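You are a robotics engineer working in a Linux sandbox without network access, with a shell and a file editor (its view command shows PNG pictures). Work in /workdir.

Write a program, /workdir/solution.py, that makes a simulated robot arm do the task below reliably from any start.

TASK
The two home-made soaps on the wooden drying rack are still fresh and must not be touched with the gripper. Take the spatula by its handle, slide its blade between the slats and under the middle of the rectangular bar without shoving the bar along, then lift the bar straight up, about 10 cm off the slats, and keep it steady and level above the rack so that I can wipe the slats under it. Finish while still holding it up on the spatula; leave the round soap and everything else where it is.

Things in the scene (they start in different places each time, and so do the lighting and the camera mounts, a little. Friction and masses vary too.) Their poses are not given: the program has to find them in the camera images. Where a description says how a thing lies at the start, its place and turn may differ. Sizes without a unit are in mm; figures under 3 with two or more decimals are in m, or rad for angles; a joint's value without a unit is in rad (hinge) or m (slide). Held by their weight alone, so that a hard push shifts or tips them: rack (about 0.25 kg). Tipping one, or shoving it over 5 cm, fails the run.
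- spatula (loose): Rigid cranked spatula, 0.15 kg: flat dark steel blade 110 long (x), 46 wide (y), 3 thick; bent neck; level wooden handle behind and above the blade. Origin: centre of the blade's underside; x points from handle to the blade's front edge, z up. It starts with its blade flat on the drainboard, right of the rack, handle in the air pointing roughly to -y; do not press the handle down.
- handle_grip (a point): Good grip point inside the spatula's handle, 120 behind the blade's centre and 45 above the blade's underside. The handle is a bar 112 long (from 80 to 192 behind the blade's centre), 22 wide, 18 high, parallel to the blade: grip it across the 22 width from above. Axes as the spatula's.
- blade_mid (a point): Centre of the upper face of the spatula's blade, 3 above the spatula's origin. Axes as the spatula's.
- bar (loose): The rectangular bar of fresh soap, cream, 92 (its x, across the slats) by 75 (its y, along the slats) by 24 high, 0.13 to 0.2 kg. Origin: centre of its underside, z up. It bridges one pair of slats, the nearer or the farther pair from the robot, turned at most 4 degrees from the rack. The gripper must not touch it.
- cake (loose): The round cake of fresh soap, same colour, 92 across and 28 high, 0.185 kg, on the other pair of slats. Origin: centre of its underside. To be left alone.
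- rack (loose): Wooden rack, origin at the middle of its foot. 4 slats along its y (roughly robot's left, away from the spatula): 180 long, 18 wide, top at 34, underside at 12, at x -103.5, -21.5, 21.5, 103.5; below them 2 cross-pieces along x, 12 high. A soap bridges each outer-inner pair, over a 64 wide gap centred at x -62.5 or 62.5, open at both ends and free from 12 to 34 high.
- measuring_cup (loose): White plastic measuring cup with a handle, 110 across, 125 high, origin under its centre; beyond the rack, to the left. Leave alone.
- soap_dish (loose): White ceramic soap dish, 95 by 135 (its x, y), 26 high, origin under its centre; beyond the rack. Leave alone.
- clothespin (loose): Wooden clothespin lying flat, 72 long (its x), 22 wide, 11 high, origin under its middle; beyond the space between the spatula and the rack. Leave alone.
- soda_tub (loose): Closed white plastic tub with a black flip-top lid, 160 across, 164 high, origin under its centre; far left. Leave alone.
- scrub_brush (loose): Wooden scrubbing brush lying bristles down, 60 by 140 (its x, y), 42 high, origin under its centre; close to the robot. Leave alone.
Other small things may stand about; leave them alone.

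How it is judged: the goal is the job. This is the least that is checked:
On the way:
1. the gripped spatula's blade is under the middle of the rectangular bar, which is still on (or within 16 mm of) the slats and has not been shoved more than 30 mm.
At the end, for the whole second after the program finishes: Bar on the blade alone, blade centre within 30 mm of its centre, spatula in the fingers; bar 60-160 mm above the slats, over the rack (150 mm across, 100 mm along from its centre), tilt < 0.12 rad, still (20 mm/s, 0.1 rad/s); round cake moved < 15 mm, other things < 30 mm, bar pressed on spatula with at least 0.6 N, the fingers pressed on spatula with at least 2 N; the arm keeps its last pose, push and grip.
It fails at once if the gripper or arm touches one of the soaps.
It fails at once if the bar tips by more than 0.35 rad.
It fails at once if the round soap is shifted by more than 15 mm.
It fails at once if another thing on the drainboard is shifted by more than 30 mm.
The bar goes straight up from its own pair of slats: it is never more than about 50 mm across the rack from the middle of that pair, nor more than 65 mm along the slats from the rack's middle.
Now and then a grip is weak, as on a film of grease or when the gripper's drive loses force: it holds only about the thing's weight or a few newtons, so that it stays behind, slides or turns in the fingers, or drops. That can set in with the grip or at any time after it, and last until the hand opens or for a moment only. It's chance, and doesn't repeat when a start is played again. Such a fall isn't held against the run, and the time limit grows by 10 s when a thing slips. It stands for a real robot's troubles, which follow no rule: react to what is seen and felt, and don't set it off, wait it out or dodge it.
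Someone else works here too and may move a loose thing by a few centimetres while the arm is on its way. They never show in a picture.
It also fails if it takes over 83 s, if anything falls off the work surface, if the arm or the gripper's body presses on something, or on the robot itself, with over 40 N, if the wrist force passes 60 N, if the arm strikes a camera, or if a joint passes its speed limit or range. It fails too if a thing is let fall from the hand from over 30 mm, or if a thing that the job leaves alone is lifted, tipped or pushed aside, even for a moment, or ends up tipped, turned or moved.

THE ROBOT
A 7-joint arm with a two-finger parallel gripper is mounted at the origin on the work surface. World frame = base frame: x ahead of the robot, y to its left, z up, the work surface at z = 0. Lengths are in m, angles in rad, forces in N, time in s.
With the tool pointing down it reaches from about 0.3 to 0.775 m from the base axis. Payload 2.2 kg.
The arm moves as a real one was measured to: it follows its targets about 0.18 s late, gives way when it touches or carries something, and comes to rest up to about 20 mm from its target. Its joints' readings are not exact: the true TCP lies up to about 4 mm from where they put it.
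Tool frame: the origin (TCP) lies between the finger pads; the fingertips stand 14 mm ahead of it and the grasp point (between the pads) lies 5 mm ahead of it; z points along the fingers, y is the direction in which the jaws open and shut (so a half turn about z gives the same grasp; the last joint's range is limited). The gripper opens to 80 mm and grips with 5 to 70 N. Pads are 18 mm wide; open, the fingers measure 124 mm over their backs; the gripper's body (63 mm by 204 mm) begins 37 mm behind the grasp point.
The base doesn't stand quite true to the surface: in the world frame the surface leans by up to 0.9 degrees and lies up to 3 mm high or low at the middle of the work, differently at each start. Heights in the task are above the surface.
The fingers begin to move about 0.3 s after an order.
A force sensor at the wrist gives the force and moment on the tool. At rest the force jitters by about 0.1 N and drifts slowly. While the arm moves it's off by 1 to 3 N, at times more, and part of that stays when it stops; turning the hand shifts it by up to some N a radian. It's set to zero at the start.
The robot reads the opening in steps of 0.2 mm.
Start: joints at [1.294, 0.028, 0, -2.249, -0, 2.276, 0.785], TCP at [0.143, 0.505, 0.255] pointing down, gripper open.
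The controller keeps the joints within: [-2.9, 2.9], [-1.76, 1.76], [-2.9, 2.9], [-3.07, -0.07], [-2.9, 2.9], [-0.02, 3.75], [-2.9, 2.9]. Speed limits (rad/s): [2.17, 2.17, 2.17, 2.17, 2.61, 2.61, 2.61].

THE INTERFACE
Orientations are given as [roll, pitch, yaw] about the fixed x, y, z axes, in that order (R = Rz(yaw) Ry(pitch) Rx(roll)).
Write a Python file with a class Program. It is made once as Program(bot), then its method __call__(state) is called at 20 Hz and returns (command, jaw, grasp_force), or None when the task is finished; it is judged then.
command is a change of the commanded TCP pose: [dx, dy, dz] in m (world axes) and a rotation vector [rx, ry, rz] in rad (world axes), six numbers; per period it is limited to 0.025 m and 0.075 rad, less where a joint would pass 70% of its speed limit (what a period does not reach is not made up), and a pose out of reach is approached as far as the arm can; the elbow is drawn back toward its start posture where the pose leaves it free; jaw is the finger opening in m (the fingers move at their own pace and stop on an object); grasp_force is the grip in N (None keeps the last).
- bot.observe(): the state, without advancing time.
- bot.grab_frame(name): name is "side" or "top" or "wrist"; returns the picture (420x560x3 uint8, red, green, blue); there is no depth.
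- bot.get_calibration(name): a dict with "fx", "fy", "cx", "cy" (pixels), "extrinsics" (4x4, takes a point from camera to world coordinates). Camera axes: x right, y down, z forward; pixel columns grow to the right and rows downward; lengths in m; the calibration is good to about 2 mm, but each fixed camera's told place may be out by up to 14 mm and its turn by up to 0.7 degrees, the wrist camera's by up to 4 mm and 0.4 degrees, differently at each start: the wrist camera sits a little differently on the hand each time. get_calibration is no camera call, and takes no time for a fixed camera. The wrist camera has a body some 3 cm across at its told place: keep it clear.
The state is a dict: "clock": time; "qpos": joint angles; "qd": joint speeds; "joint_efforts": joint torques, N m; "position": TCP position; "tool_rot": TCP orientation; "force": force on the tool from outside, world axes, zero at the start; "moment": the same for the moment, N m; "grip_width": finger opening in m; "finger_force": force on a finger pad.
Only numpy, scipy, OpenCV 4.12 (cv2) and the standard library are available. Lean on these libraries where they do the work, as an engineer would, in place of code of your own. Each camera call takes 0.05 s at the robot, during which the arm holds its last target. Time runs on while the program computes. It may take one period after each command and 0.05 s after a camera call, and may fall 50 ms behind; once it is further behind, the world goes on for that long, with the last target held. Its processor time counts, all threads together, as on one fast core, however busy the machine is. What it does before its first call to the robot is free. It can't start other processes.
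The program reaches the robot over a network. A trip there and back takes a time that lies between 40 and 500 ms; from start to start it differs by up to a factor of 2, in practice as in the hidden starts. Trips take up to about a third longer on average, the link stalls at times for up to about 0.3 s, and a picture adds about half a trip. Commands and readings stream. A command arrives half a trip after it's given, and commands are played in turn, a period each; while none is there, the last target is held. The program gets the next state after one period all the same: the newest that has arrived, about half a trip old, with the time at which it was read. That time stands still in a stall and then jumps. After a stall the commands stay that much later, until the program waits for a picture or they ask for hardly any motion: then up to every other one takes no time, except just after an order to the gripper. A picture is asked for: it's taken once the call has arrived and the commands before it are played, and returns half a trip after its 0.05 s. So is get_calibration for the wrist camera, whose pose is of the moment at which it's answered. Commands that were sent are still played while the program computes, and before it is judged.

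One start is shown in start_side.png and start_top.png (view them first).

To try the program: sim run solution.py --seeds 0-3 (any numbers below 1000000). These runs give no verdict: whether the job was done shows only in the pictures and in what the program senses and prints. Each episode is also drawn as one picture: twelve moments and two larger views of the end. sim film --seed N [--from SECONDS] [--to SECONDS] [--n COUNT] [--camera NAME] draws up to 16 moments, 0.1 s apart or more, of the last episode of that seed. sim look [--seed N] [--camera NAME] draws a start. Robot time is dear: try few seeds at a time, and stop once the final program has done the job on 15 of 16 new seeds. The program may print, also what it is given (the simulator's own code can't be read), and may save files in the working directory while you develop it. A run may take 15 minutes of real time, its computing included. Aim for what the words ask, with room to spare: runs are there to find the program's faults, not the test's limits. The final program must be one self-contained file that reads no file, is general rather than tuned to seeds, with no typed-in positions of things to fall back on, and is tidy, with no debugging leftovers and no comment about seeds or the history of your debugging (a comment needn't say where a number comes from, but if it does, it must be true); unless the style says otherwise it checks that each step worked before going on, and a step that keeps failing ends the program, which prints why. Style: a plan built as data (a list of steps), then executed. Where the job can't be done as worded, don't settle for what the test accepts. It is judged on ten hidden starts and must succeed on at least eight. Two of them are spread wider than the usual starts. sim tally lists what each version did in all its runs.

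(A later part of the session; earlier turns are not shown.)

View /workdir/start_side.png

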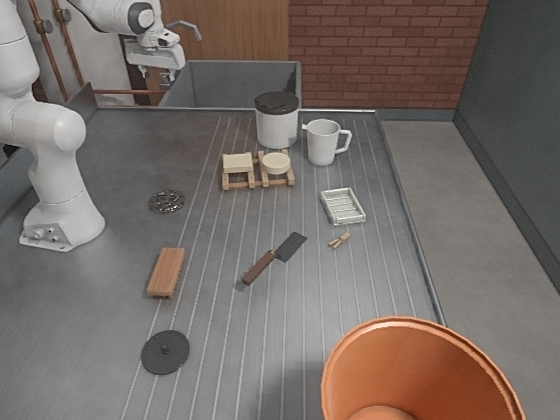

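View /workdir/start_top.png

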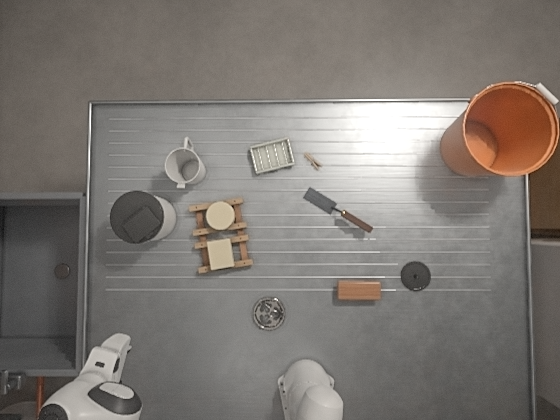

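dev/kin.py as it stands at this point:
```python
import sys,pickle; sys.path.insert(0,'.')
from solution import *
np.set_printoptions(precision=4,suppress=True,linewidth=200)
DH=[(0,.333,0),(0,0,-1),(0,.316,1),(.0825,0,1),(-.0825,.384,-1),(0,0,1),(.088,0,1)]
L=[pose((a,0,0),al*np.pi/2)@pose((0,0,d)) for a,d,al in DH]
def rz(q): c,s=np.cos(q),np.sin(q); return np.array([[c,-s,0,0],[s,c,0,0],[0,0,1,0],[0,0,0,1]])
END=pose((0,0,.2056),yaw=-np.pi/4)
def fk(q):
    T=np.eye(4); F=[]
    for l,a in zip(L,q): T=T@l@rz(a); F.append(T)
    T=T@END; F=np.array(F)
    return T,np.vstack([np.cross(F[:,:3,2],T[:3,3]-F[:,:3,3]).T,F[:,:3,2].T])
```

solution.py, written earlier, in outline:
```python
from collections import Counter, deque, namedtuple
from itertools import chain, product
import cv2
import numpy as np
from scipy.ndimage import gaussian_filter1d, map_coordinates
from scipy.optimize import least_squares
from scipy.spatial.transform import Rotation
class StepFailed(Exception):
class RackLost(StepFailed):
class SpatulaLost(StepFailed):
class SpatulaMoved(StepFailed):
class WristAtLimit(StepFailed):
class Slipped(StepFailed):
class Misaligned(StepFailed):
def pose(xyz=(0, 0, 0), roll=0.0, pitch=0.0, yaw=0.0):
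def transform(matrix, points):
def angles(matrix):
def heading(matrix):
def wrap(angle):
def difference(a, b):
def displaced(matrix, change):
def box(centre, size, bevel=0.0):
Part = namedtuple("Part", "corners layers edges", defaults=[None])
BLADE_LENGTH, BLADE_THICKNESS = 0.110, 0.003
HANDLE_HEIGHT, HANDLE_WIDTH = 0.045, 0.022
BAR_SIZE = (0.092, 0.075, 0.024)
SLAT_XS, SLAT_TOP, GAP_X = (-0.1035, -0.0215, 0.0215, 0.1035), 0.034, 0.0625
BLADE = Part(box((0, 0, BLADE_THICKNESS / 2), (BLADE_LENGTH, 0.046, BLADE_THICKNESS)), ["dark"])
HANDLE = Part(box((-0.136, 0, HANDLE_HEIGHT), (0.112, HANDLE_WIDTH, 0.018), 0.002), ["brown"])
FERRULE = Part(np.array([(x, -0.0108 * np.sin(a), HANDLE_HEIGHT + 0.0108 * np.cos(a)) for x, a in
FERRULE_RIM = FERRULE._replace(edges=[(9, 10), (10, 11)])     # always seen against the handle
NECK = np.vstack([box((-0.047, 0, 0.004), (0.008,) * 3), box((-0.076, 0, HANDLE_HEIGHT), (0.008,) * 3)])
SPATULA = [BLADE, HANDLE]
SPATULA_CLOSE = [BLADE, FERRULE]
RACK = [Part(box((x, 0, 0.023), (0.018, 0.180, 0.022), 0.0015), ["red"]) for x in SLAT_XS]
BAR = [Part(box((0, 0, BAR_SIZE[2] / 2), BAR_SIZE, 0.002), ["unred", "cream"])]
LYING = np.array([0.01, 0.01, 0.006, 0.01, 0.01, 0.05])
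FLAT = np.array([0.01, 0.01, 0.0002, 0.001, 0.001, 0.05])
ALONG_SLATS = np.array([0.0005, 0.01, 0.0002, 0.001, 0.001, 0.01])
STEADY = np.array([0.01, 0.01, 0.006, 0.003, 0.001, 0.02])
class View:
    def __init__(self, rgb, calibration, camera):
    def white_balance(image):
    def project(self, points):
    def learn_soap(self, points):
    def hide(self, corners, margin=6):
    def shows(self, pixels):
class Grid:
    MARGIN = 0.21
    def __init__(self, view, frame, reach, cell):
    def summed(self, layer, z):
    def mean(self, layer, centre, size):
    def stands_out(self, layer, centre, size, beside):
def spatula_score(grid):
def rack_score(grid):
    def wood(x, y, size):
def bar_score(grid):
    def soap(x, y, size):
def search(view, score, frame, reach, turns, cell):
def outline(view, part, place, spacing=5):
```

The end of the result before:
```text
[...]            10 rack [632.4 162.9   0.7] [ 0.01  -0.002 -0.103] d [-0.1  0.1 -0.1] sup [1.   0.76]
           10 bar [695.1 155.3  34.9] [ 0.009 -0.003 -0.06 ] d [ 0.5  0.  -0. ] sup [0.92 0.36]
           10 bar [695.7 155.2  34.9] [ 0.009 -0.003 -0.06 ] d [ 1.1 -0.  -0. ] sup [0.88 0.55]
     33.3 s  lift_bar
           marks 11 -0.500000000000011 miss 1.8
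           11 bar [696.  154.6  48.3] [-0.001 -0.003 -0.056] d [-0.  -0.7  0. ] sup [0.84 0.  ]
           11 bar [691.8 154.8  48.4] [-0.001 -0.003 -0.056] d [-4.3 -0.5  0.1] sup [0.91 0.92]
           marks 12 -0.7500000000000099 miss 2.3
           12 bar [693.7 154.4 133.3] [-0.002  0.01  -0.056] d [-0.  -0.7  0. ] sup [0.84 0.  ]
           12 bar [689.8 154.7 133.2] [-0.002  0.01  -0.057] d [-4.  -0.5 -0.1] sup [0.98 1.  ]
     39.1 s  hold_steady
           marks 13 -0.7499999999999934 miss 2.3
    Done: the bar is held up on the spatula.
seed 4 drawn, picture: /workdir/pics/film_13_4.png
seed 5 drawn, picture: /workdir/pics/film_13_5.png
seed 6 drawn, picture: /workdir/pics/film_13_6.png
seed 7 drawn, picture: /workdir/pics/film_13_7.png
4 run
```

```bash
cd /workdir; cp data/run_55320.pkl keep/b4.pkl; cp data/run_88587.pkl keep/b5.pkl; cp data/run_56798.pkl keep/b6.pkl; cp data/run_97357.pkl keep/b7.pkl; python3 -c "
import pickle,cv2,numpy as np
rows=[]
for fn,idx in(('b4',[5,6,13,14,15,16,17,18,19,20]),('b5',[5,6,7,8,9,10,11,12,13,13]),('b6',[7,8,9,10,11,12,13,14,15,15]),('b7',[5,6,7,8,9,10,11,12,13,13])):
    R=pickle.load(open(f'keep/{fn}.pkl','rb')); rows.append(np.hstack([R['frames'][i][1][:,255:435,::-1] for i in idx]))
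cv2.imwrite('m.png',np.vstack(rows))"
```

View /workdir/m.png

View /workdir/pics/film_13_7.png

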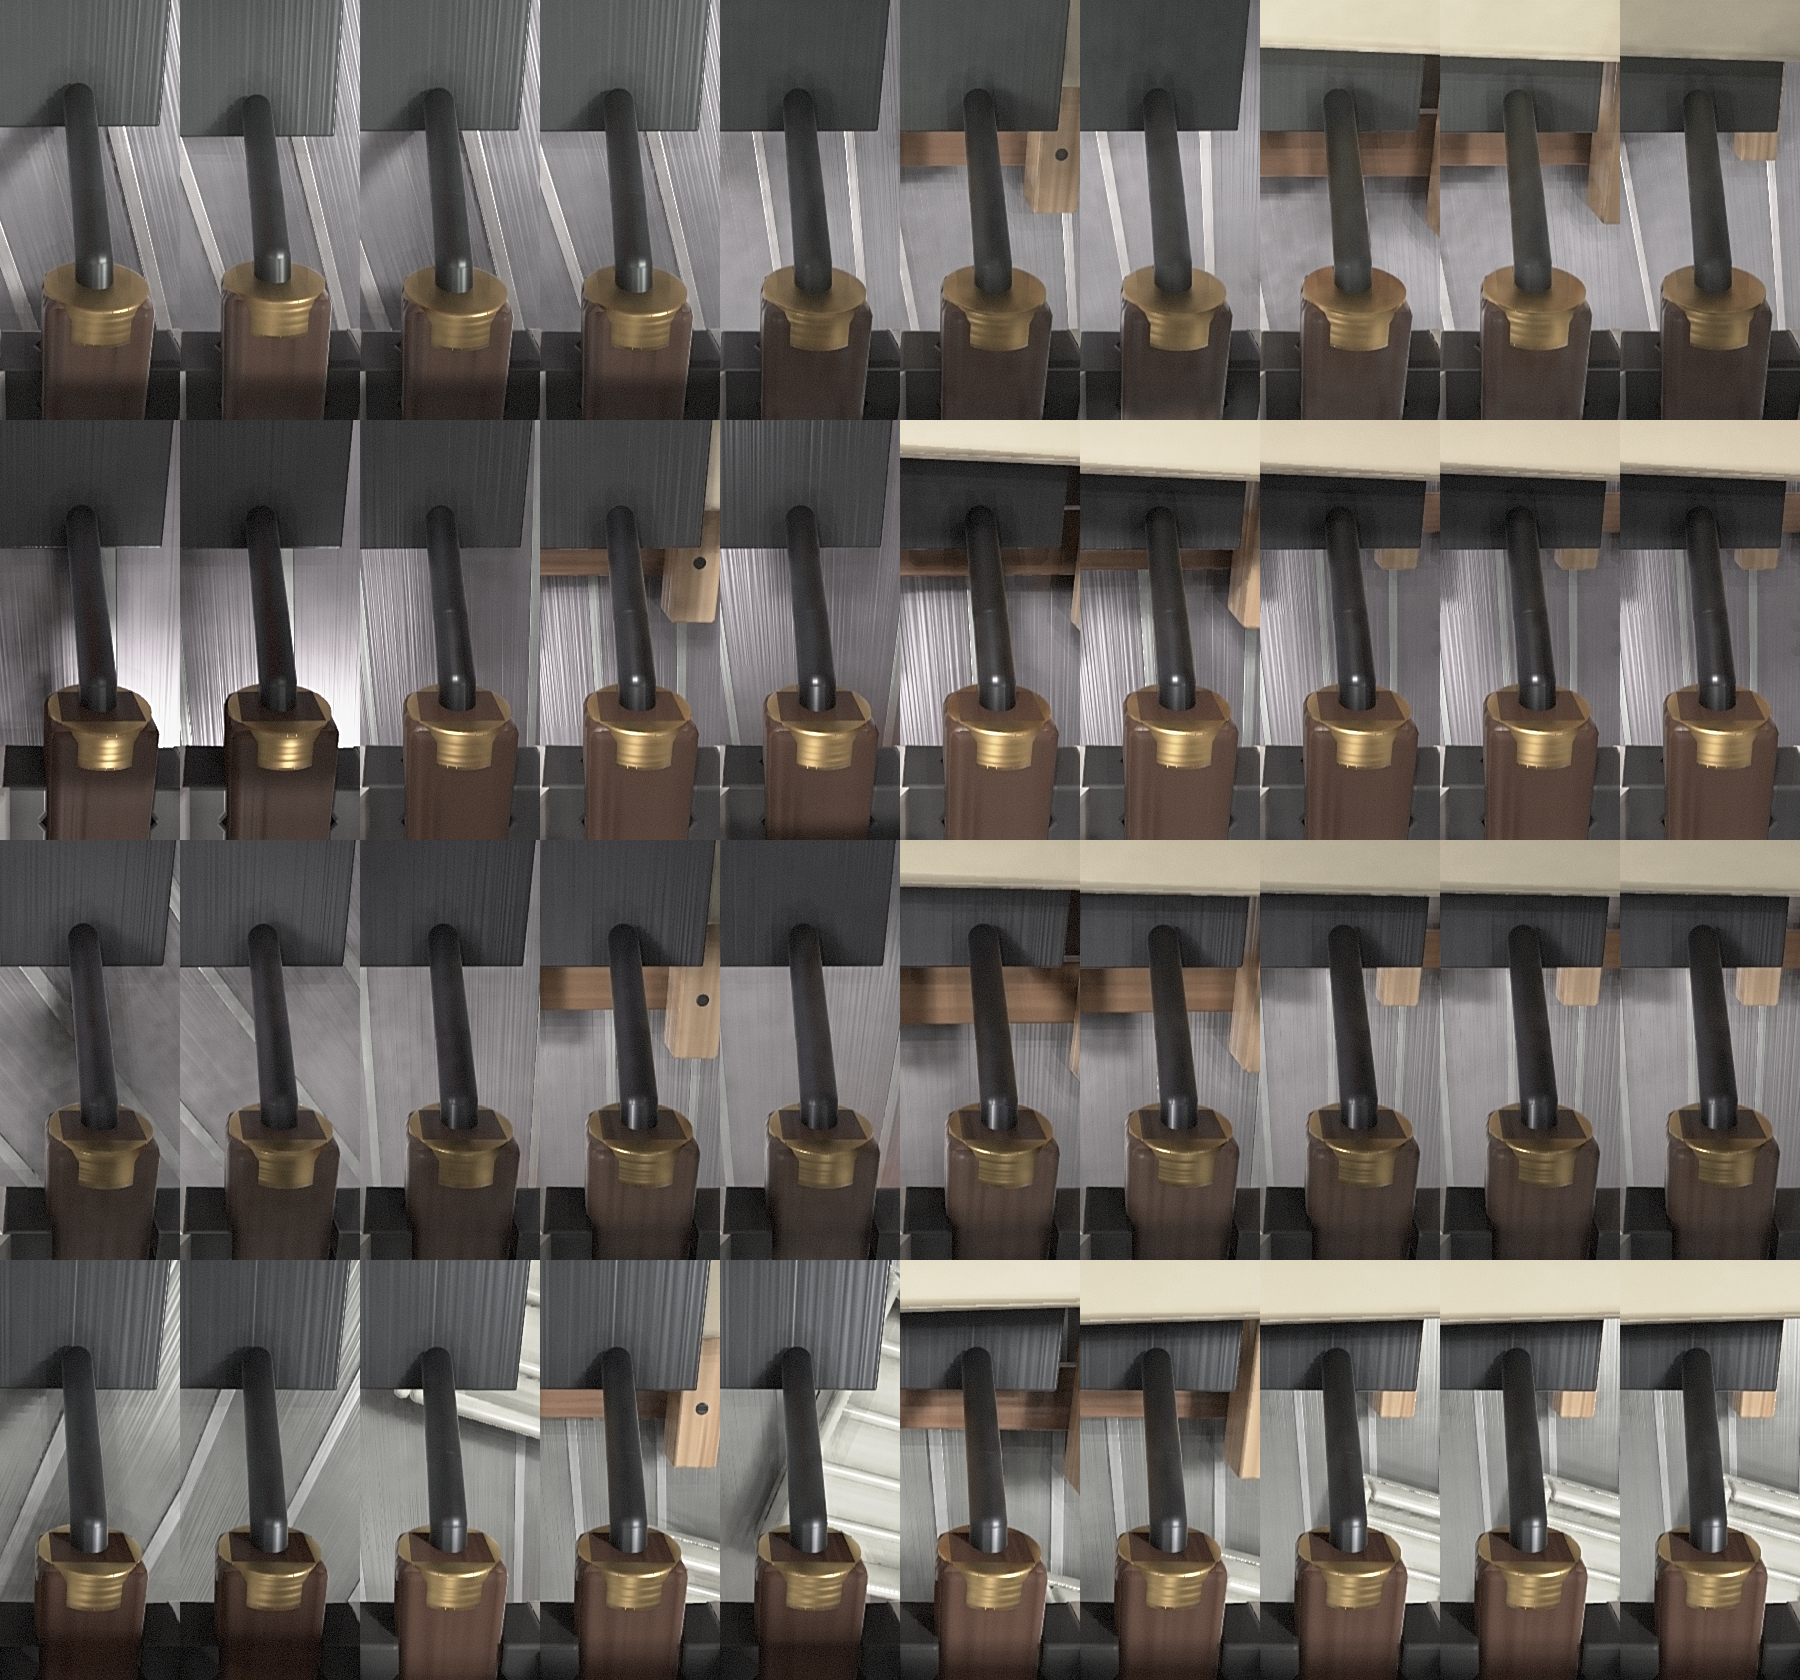

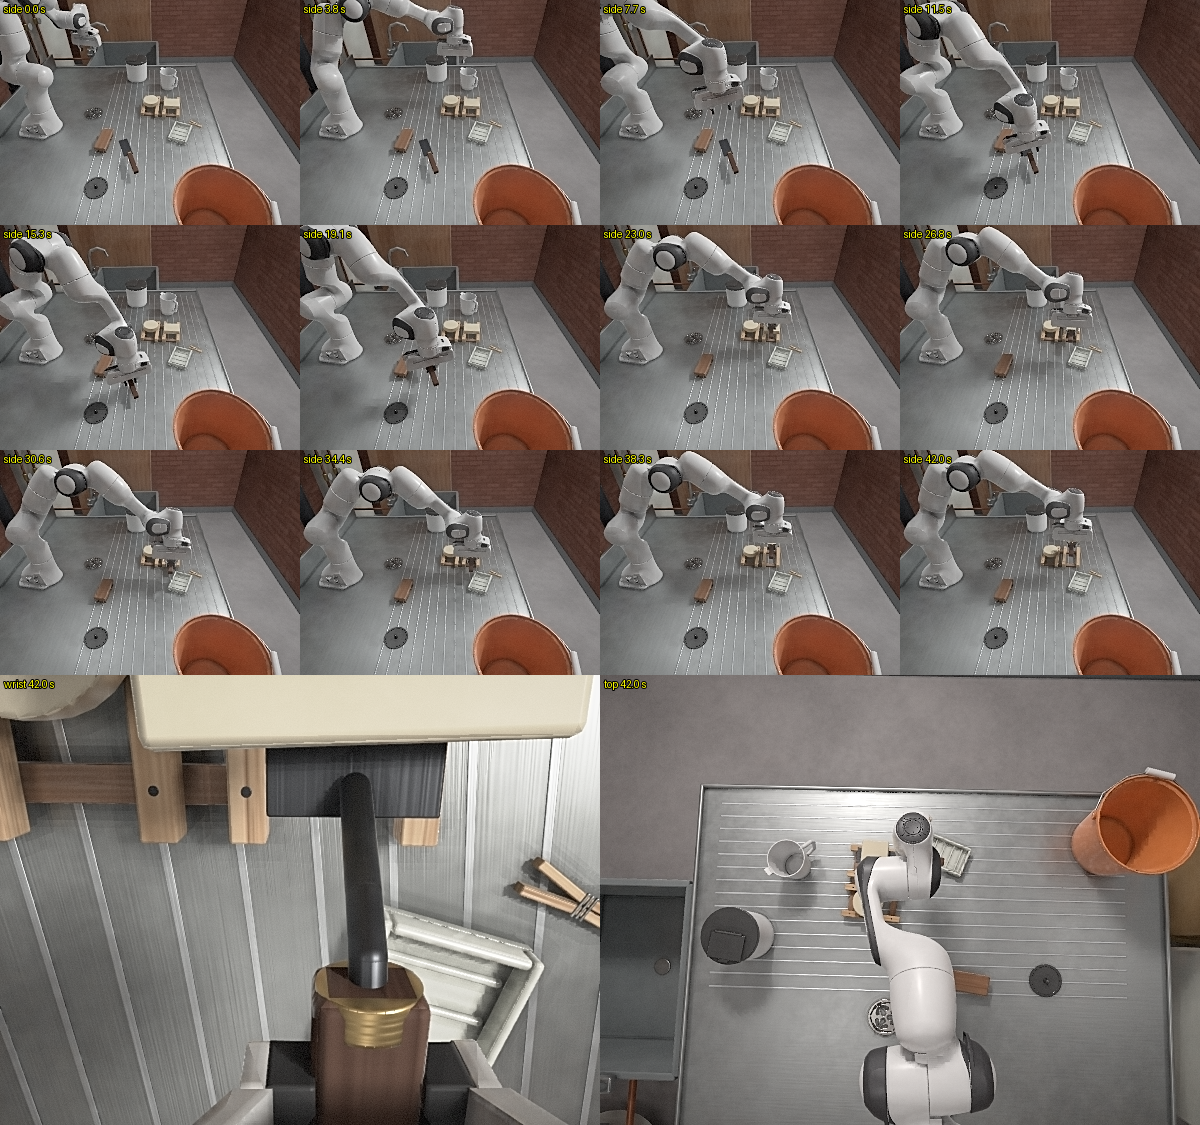

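```bash
cd /workdir; cat > dev/t14.py <<'E'
from kin import *
import solution as so
np.set_printoptions(precision=2)
R=pickle.load(open('keep/b4.pkl','rb'))
for st,tg,tr,se,g,d in R['log']:
    t=st['clock']
    if 16.2<t<19.6 or 43.6<t<46.2:
        T=kinematics(st['qpos']+JOINT_OFFSETS)[0]
        if int(t*20)%2: print(round(t,2),round(T[2,3]*1e3,1),st['force'],T[:3,:3].T@st['moment'],round(st['grip_width']*1e3,1),round(st['finger_force'],1))
for fn in ['a1','a2','a3','b4','b5','b6','b7']:
    R=pickle.load(open(f'keep/{fn}.pkl','rb')); rows=[]; S=None
    for f,(n,im,c,cam,st) in enumerate(R['frames']):
        if n!='wrist' or st['grip_width']>.03: S=S if n!='wrist' else None; continue
        v=View(im,c,np.eye(4))
        if S is None: S=np.linalg.inv(cam)@[x[3] for x in R['fits'] if x[0]==f and x[1]=='spat'][0]; ref=None
        v.layers['bright']=-v.layers['shade']; v.layers['ly']=np.log(np.maximum(v.layers['yellow']*25,0)+15); v.layers['mix']=v.layers['bright']+v.layers['cream']
        r=[]
        for l in('yellow','cream','bright','ly','mix'):
            so.FERRULE_RIM=FERRULE_RIM._replace(layers=[l]); r.append(rim_offset(v,S))
        r=np.array(r); ref=r if ref is None else ref; rows.append(r-ref)
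    print(fn); print(np.array(rows).T.round(1))
E
python3 dev/t14.py; sim film --seed 4 --from 16.5 --to 20.5 --n 8 --camera side
```

```text
16.27 45.6 [ 5.02  3.31 -0.08] [ 0.17 -0.19  0.07] 46.5 0.0
16.36 45.6 [4.91 3.29 0.03] [ 0.14 -0.18  0.06] 38.4 0.0
16.38 45.6 [5.04 3.23 0.03] [ 0.16 -0.18  0.06] 35.9 0.0
16.48 45.6 [4.99 3.19 0.08] [ 0.15 -0.17  0.06] 26.8 0.0
16.57 45.6 [5.   3.25 0.04] [ 0.13 -0.17  0.07] 21.6 70.0
16.65 45.6 [5.02 3.44 0.11] [ 0.13 -0.18  0.08] 21.6 70.0
16.77 45.6 [ 5.22  3.33 -0.2 ] [ 0.18 -0.18  0.03] 21.8 34.1
17.27 45.6 [ 5.01  3.23 -0.09] [ 0.15 -0.18  0.07] 21.8 32.7
17.38 45.6 [5.04 3.36 0.02] [ 0.15 -0.18  0.06] 21.8 32.7
17.49 45.6 [ 5.12  3.35 -0.05] [ 0.16 -0.18  0.07] 21.8 32.7
17.55 45.6 [ 5.18  3.31 -0.1 ] [ 0.16 -0.18  0.06] 21.8 32.7
17.59 45.6 [ 5.08  3.36 -0.  ] [ 0.15 -0.18  0.06] 21.8 32.7
17.69 45.8 [ 5.24  3.36 -1.15] [ 0.17 -0.19  0.06] 21.8 32.7
17.78 47.2 [ 5.13  3.44 -1.43] [ 0.1  -0.2   0.08] 21.8 32.7
17.89 52.2 [ 4.87  3.95 -1.62] [ 0.13 -0.19  0.07] 21.8 32.7
17.98 59.0 [ 5.54  3.23 -2.11] [ 0.18 -0.36  0.06] 21.6 70.0
18.09 67.9 [ 5.87  2.65 -1.13] [ 0.15 -0.27  0.07] 21.6 70.0
18.15 72.2 [ 5.54  3.22 -0.93] [ 0.15 -0.28  0.06] 21.6 70.0
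18.17 73.3 [ 5.7   3.07 -1.21] [ 0.14 -0.27  0.07] 21.6 70.0
18.59 77.9 [ 4.91  3.06 -1.85] [ 0.12 -0.27  0.06] 21.6 70.0
18.85 77.6 [ 4.95  3.12 -1.86] [ 0.11 -0.28  0.08] 21.8 18.0
18.95 77.6 [ 5.03  3.04 -1.55] [ 0.15 -0.27  0.07] 21.8 18.0
19.06 77.6 [ 5.02  3.14 -1.55] [ 0.14 -0.28  0.07] 21.8 18.0
19.09 77.4 [ 5.2   3.06 -1.43] [ 0.16 -0.28  0.05] 21.8 18.0
19.16 76.7 [ 5.42  3.28 -1.28] [ 0.17 -0.27  0.07] 21.8 18.0
19.26 74.1 [ 4.98  2.97 -1.43] [ 0.16 -0.25  0.08] 21.8 18.0
19.35 70.0 [ 5.03  3.57 -0.72] [ 0.14 -0.27  0.07] 21.8 18.0
19.46 64.0 [ 4.63  3.84 -1.53] [ 0.15 -0.26  0.07] 21.8 18.0
19.49 62.1 [ 5.24  3.5  -1.25] [ 0.15 -0.33  0.07] 21.8 18.0
43.68 46.4 [ 5.45  3.26 -0.11] [ 0.18 -0.18  0.08] 34.3 0.0
43.77 46.4 [ 5.4   3.22 -0.13] [ 0.19 -0.17  0.08] 25.9 0.0
43.88 46.4 [ 5.41  3.21 -0.05] [ 0.15 -0.19  0.07] 21.6 70.0
43.97 46.4 [ 5.41  3.3  -0.04] [ 0.14 -0.18  0.08] 21.6 70.0
43.99 46.4 [5.33 3.19 0.  ] [ 0.15 -0.18  0.08] 21.6 70.0
44.08 46.4 [ 5.36  3.37 -0.07] [ 0.15 -0.19  0.07] 21.6 70.0
44.55 46.4 [5.38 3.26 0.02] [ 0.14 -0.18  0.08] 21.6 70.0
44.69 46.4 [ 5.34  3.33 -0.03] [ 0.14 -0.17  0.08] 21.6 70.0
44.79 46.4 [ 5.34  3.25 -0.16] [ 0.15 -0.18  0.08] 21.6 70.0
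44.89 46.7 [ 5.21  3.37 -1.28] [ 0.14 -0.22  0.08] 21.6 70.0
44.98 48.0 [ 5.04  3.42 -2.37] [ 0.14 -0.3   0.07] 21.6 70.0
45.09 52.6 [ 5.18  3.51 -2.61] [ 0.15 -0.29  0.07] 21.6 70.0
45.17 58.5 [ 5.17  3.38 -2.33] [ 0.15 -0.27  0.06] 21.6 70.0
45.27 66.1 [ 5.1   3.17 -1.68] [ 0.14 -0.27  0.06] 21.6 70.0
45.37 73.8 [ 5.28  3.21 -0.6 ] [ 0.15 -0.28  0.07] 21.6 70.0
45.88 78.1 [ 4.97  3.19 -1.43] [ 0.14 -0.28  0.07] 21.6 70.0
45.97 78.1 [ 5.01  3.18 -1.3 ] [ 0.14 -0.29  0.07] 21.6 70.0
46.06 78.1 [ 5.09  3.18 -1.36] [ 0.14 -0.28  0.06] 21.6 70.0
46.17 78.2 [ 4.86  3.19 -1.65] [ 0.12 -0.28  0.08] 21.6 70.0
a1
[[ 0.  -0.6 -0.6 -0.6 -0.4 -0.6 -1.9 -1.9 -1.9]
 [ 0.  -0.6 -1.  -0.7 -1.  -1.  -2.2 -2.2 -2. ]
 [ 0.  -2.5 -0.8 -2.1 -0.5 -2.1 -2.4 -2.1 -3.3]
 [ 0.  -0.6 -0.6 -0.5 -0.4 -0.5 -1.7 -1.9 -1.6]
 [ 0.  -0.7 -0.5 -0.7 -0.1 -0.2 -1.7 -1.9 -2. ]]
a2
[[ 0.  -0.6 -0.6 -0.5 -0.9 -0.5 -1.3 -1.3 -1.3]
 [ 0.  -0.5 -0.4 -0.1 -0.9 -0.2 -0.7 -1.  -1. ]
 [ 0.  -0.6 -1.9 -2.8 -3.  -1.7 -3.5 -3.6 -3.5]
 [ 0.  -0.6 -0.6 -0.6 -0.6 -0.6 -1.1 -1.2 -1.1]
 [ 0.  -0.4 -0.9 -1.9 -1.  -0.7 -1.6 -2.9 -1.9]]
a3
[[ 0.  -0.5 -0.3 -0.  -0.3 -0.  -0.3 -0.  -0.7  0.  -0.2 -0.2 -0.1 -0.4 -0.2]
 [ 0.  -0.2 -0.2 -0.2 -0.2 -0.  -0.2 -0.2 -0.7  0.  -0.4 -0.4 -0.2 -0.5 -0.2]
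 [ 0.  -0.5 -0.3  0.  -0.5  0.  -0.3  0.  -0.8  0.   0.5  0.1  0.   0.5  0. ]
 [ 0.  -0.5 -0.7 -0.2 -0.5 -0.5 -0.7 -0.2 -1.   0.  -0.2 -0.2 -0.1 -0.2 -0.2]
 [ 0.  -0.7 -0.5 -0.2 -0.2 -0.2 -0.7 -0.5 -0.7  0.  -1.2 -0.9 -0.9 -1.  -0.9]]
b4
[[  0.   -8.9   0.   -9.1   0.    0.1   1.1   0.9   0.9   0.8   0.    0.2  -0.1]
 [  0.   -8.3   0.   -8.5   0.    0.   -0.4  -0.5  -0.4  -0.4  -1.1  -1.6  -1.5]
 [  0.   -8.8   0.   -8.5   0.   -0.3   2.9   2.7   2.6   2.6   2.    1.7   1.7]
 [  0.   -9.    0.   -8.9   0.    0.    0.8   0.6   0.8   0.6  -0.1  -0.1  -0.2]
 [  0.  -10.    0.   -8.    0.    0.9   1.5   1.4   1.4   1.2   0.5   0.4   0.5]]
b5
[[ 0.  -0.2 -1.  -0.9 -0.7 -1.5 -2.2 -1.4 -1.6]
 [ 0.   0.4 -0.1 -0.1 -0.2 -0.8 -1.2 -0.4 -0.5]
 [ 0.  -0.4 -1.1 -1.  -1.  -0.9 -1.7 -2.6 -1.6]
 [ 0.  -0.3 -1.1 -1.  -0.9 -1.5 -1.9 -1.6 -1.6]
 [ 0.  -0.5 -1.2 -1.3 -1.1 -1.1 -2.1 -2.1 -2.1]]
b6
[[ 0.  -0.5 -0.6 -1.6 -1.2 -1.6 -2.4 -1.9 -2.1]
 [ 0.  -0.4 -0.5  0.  -0.8 -0.3 -1.  -0.8 -0.9]
 [ 0.  -0.4 -0.9 -5.4 -0.9 -5.4 -5.5 -3.6 -3.7]
 [ 0.  -0.5 -0.9 -1.5 -1.4 -1.6 -2.1 -2.1 -2.3]
 [ 0.  -0.5 -0.9 -2.2 -0.9 -2.2 -3.  -1.9 -2.4]]
b7
[[ 0.  -0.4 -0.5 -0.2 -0.5 -0.5 -0.7 -1.  -1. ]
 [ 0.   0.6  0.3  0.7  0.6  0.4 -0.  -0.  -0.3]
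 [ 0.  -0.3 -3.8 -3.6 -0.5 -3.8 -4.4 -4.3 -4.3]
 [ 0.  -0.4 -0.6 -0.4 -0.4 -0.5 -0.9 -1.  -1.3]
 [ 0.  -0.4 -1.1 -1.6 -0.5 -1.5 -2.  -3.4 -3.5]]
picture: /workdir/pics/part_1_4.png
```

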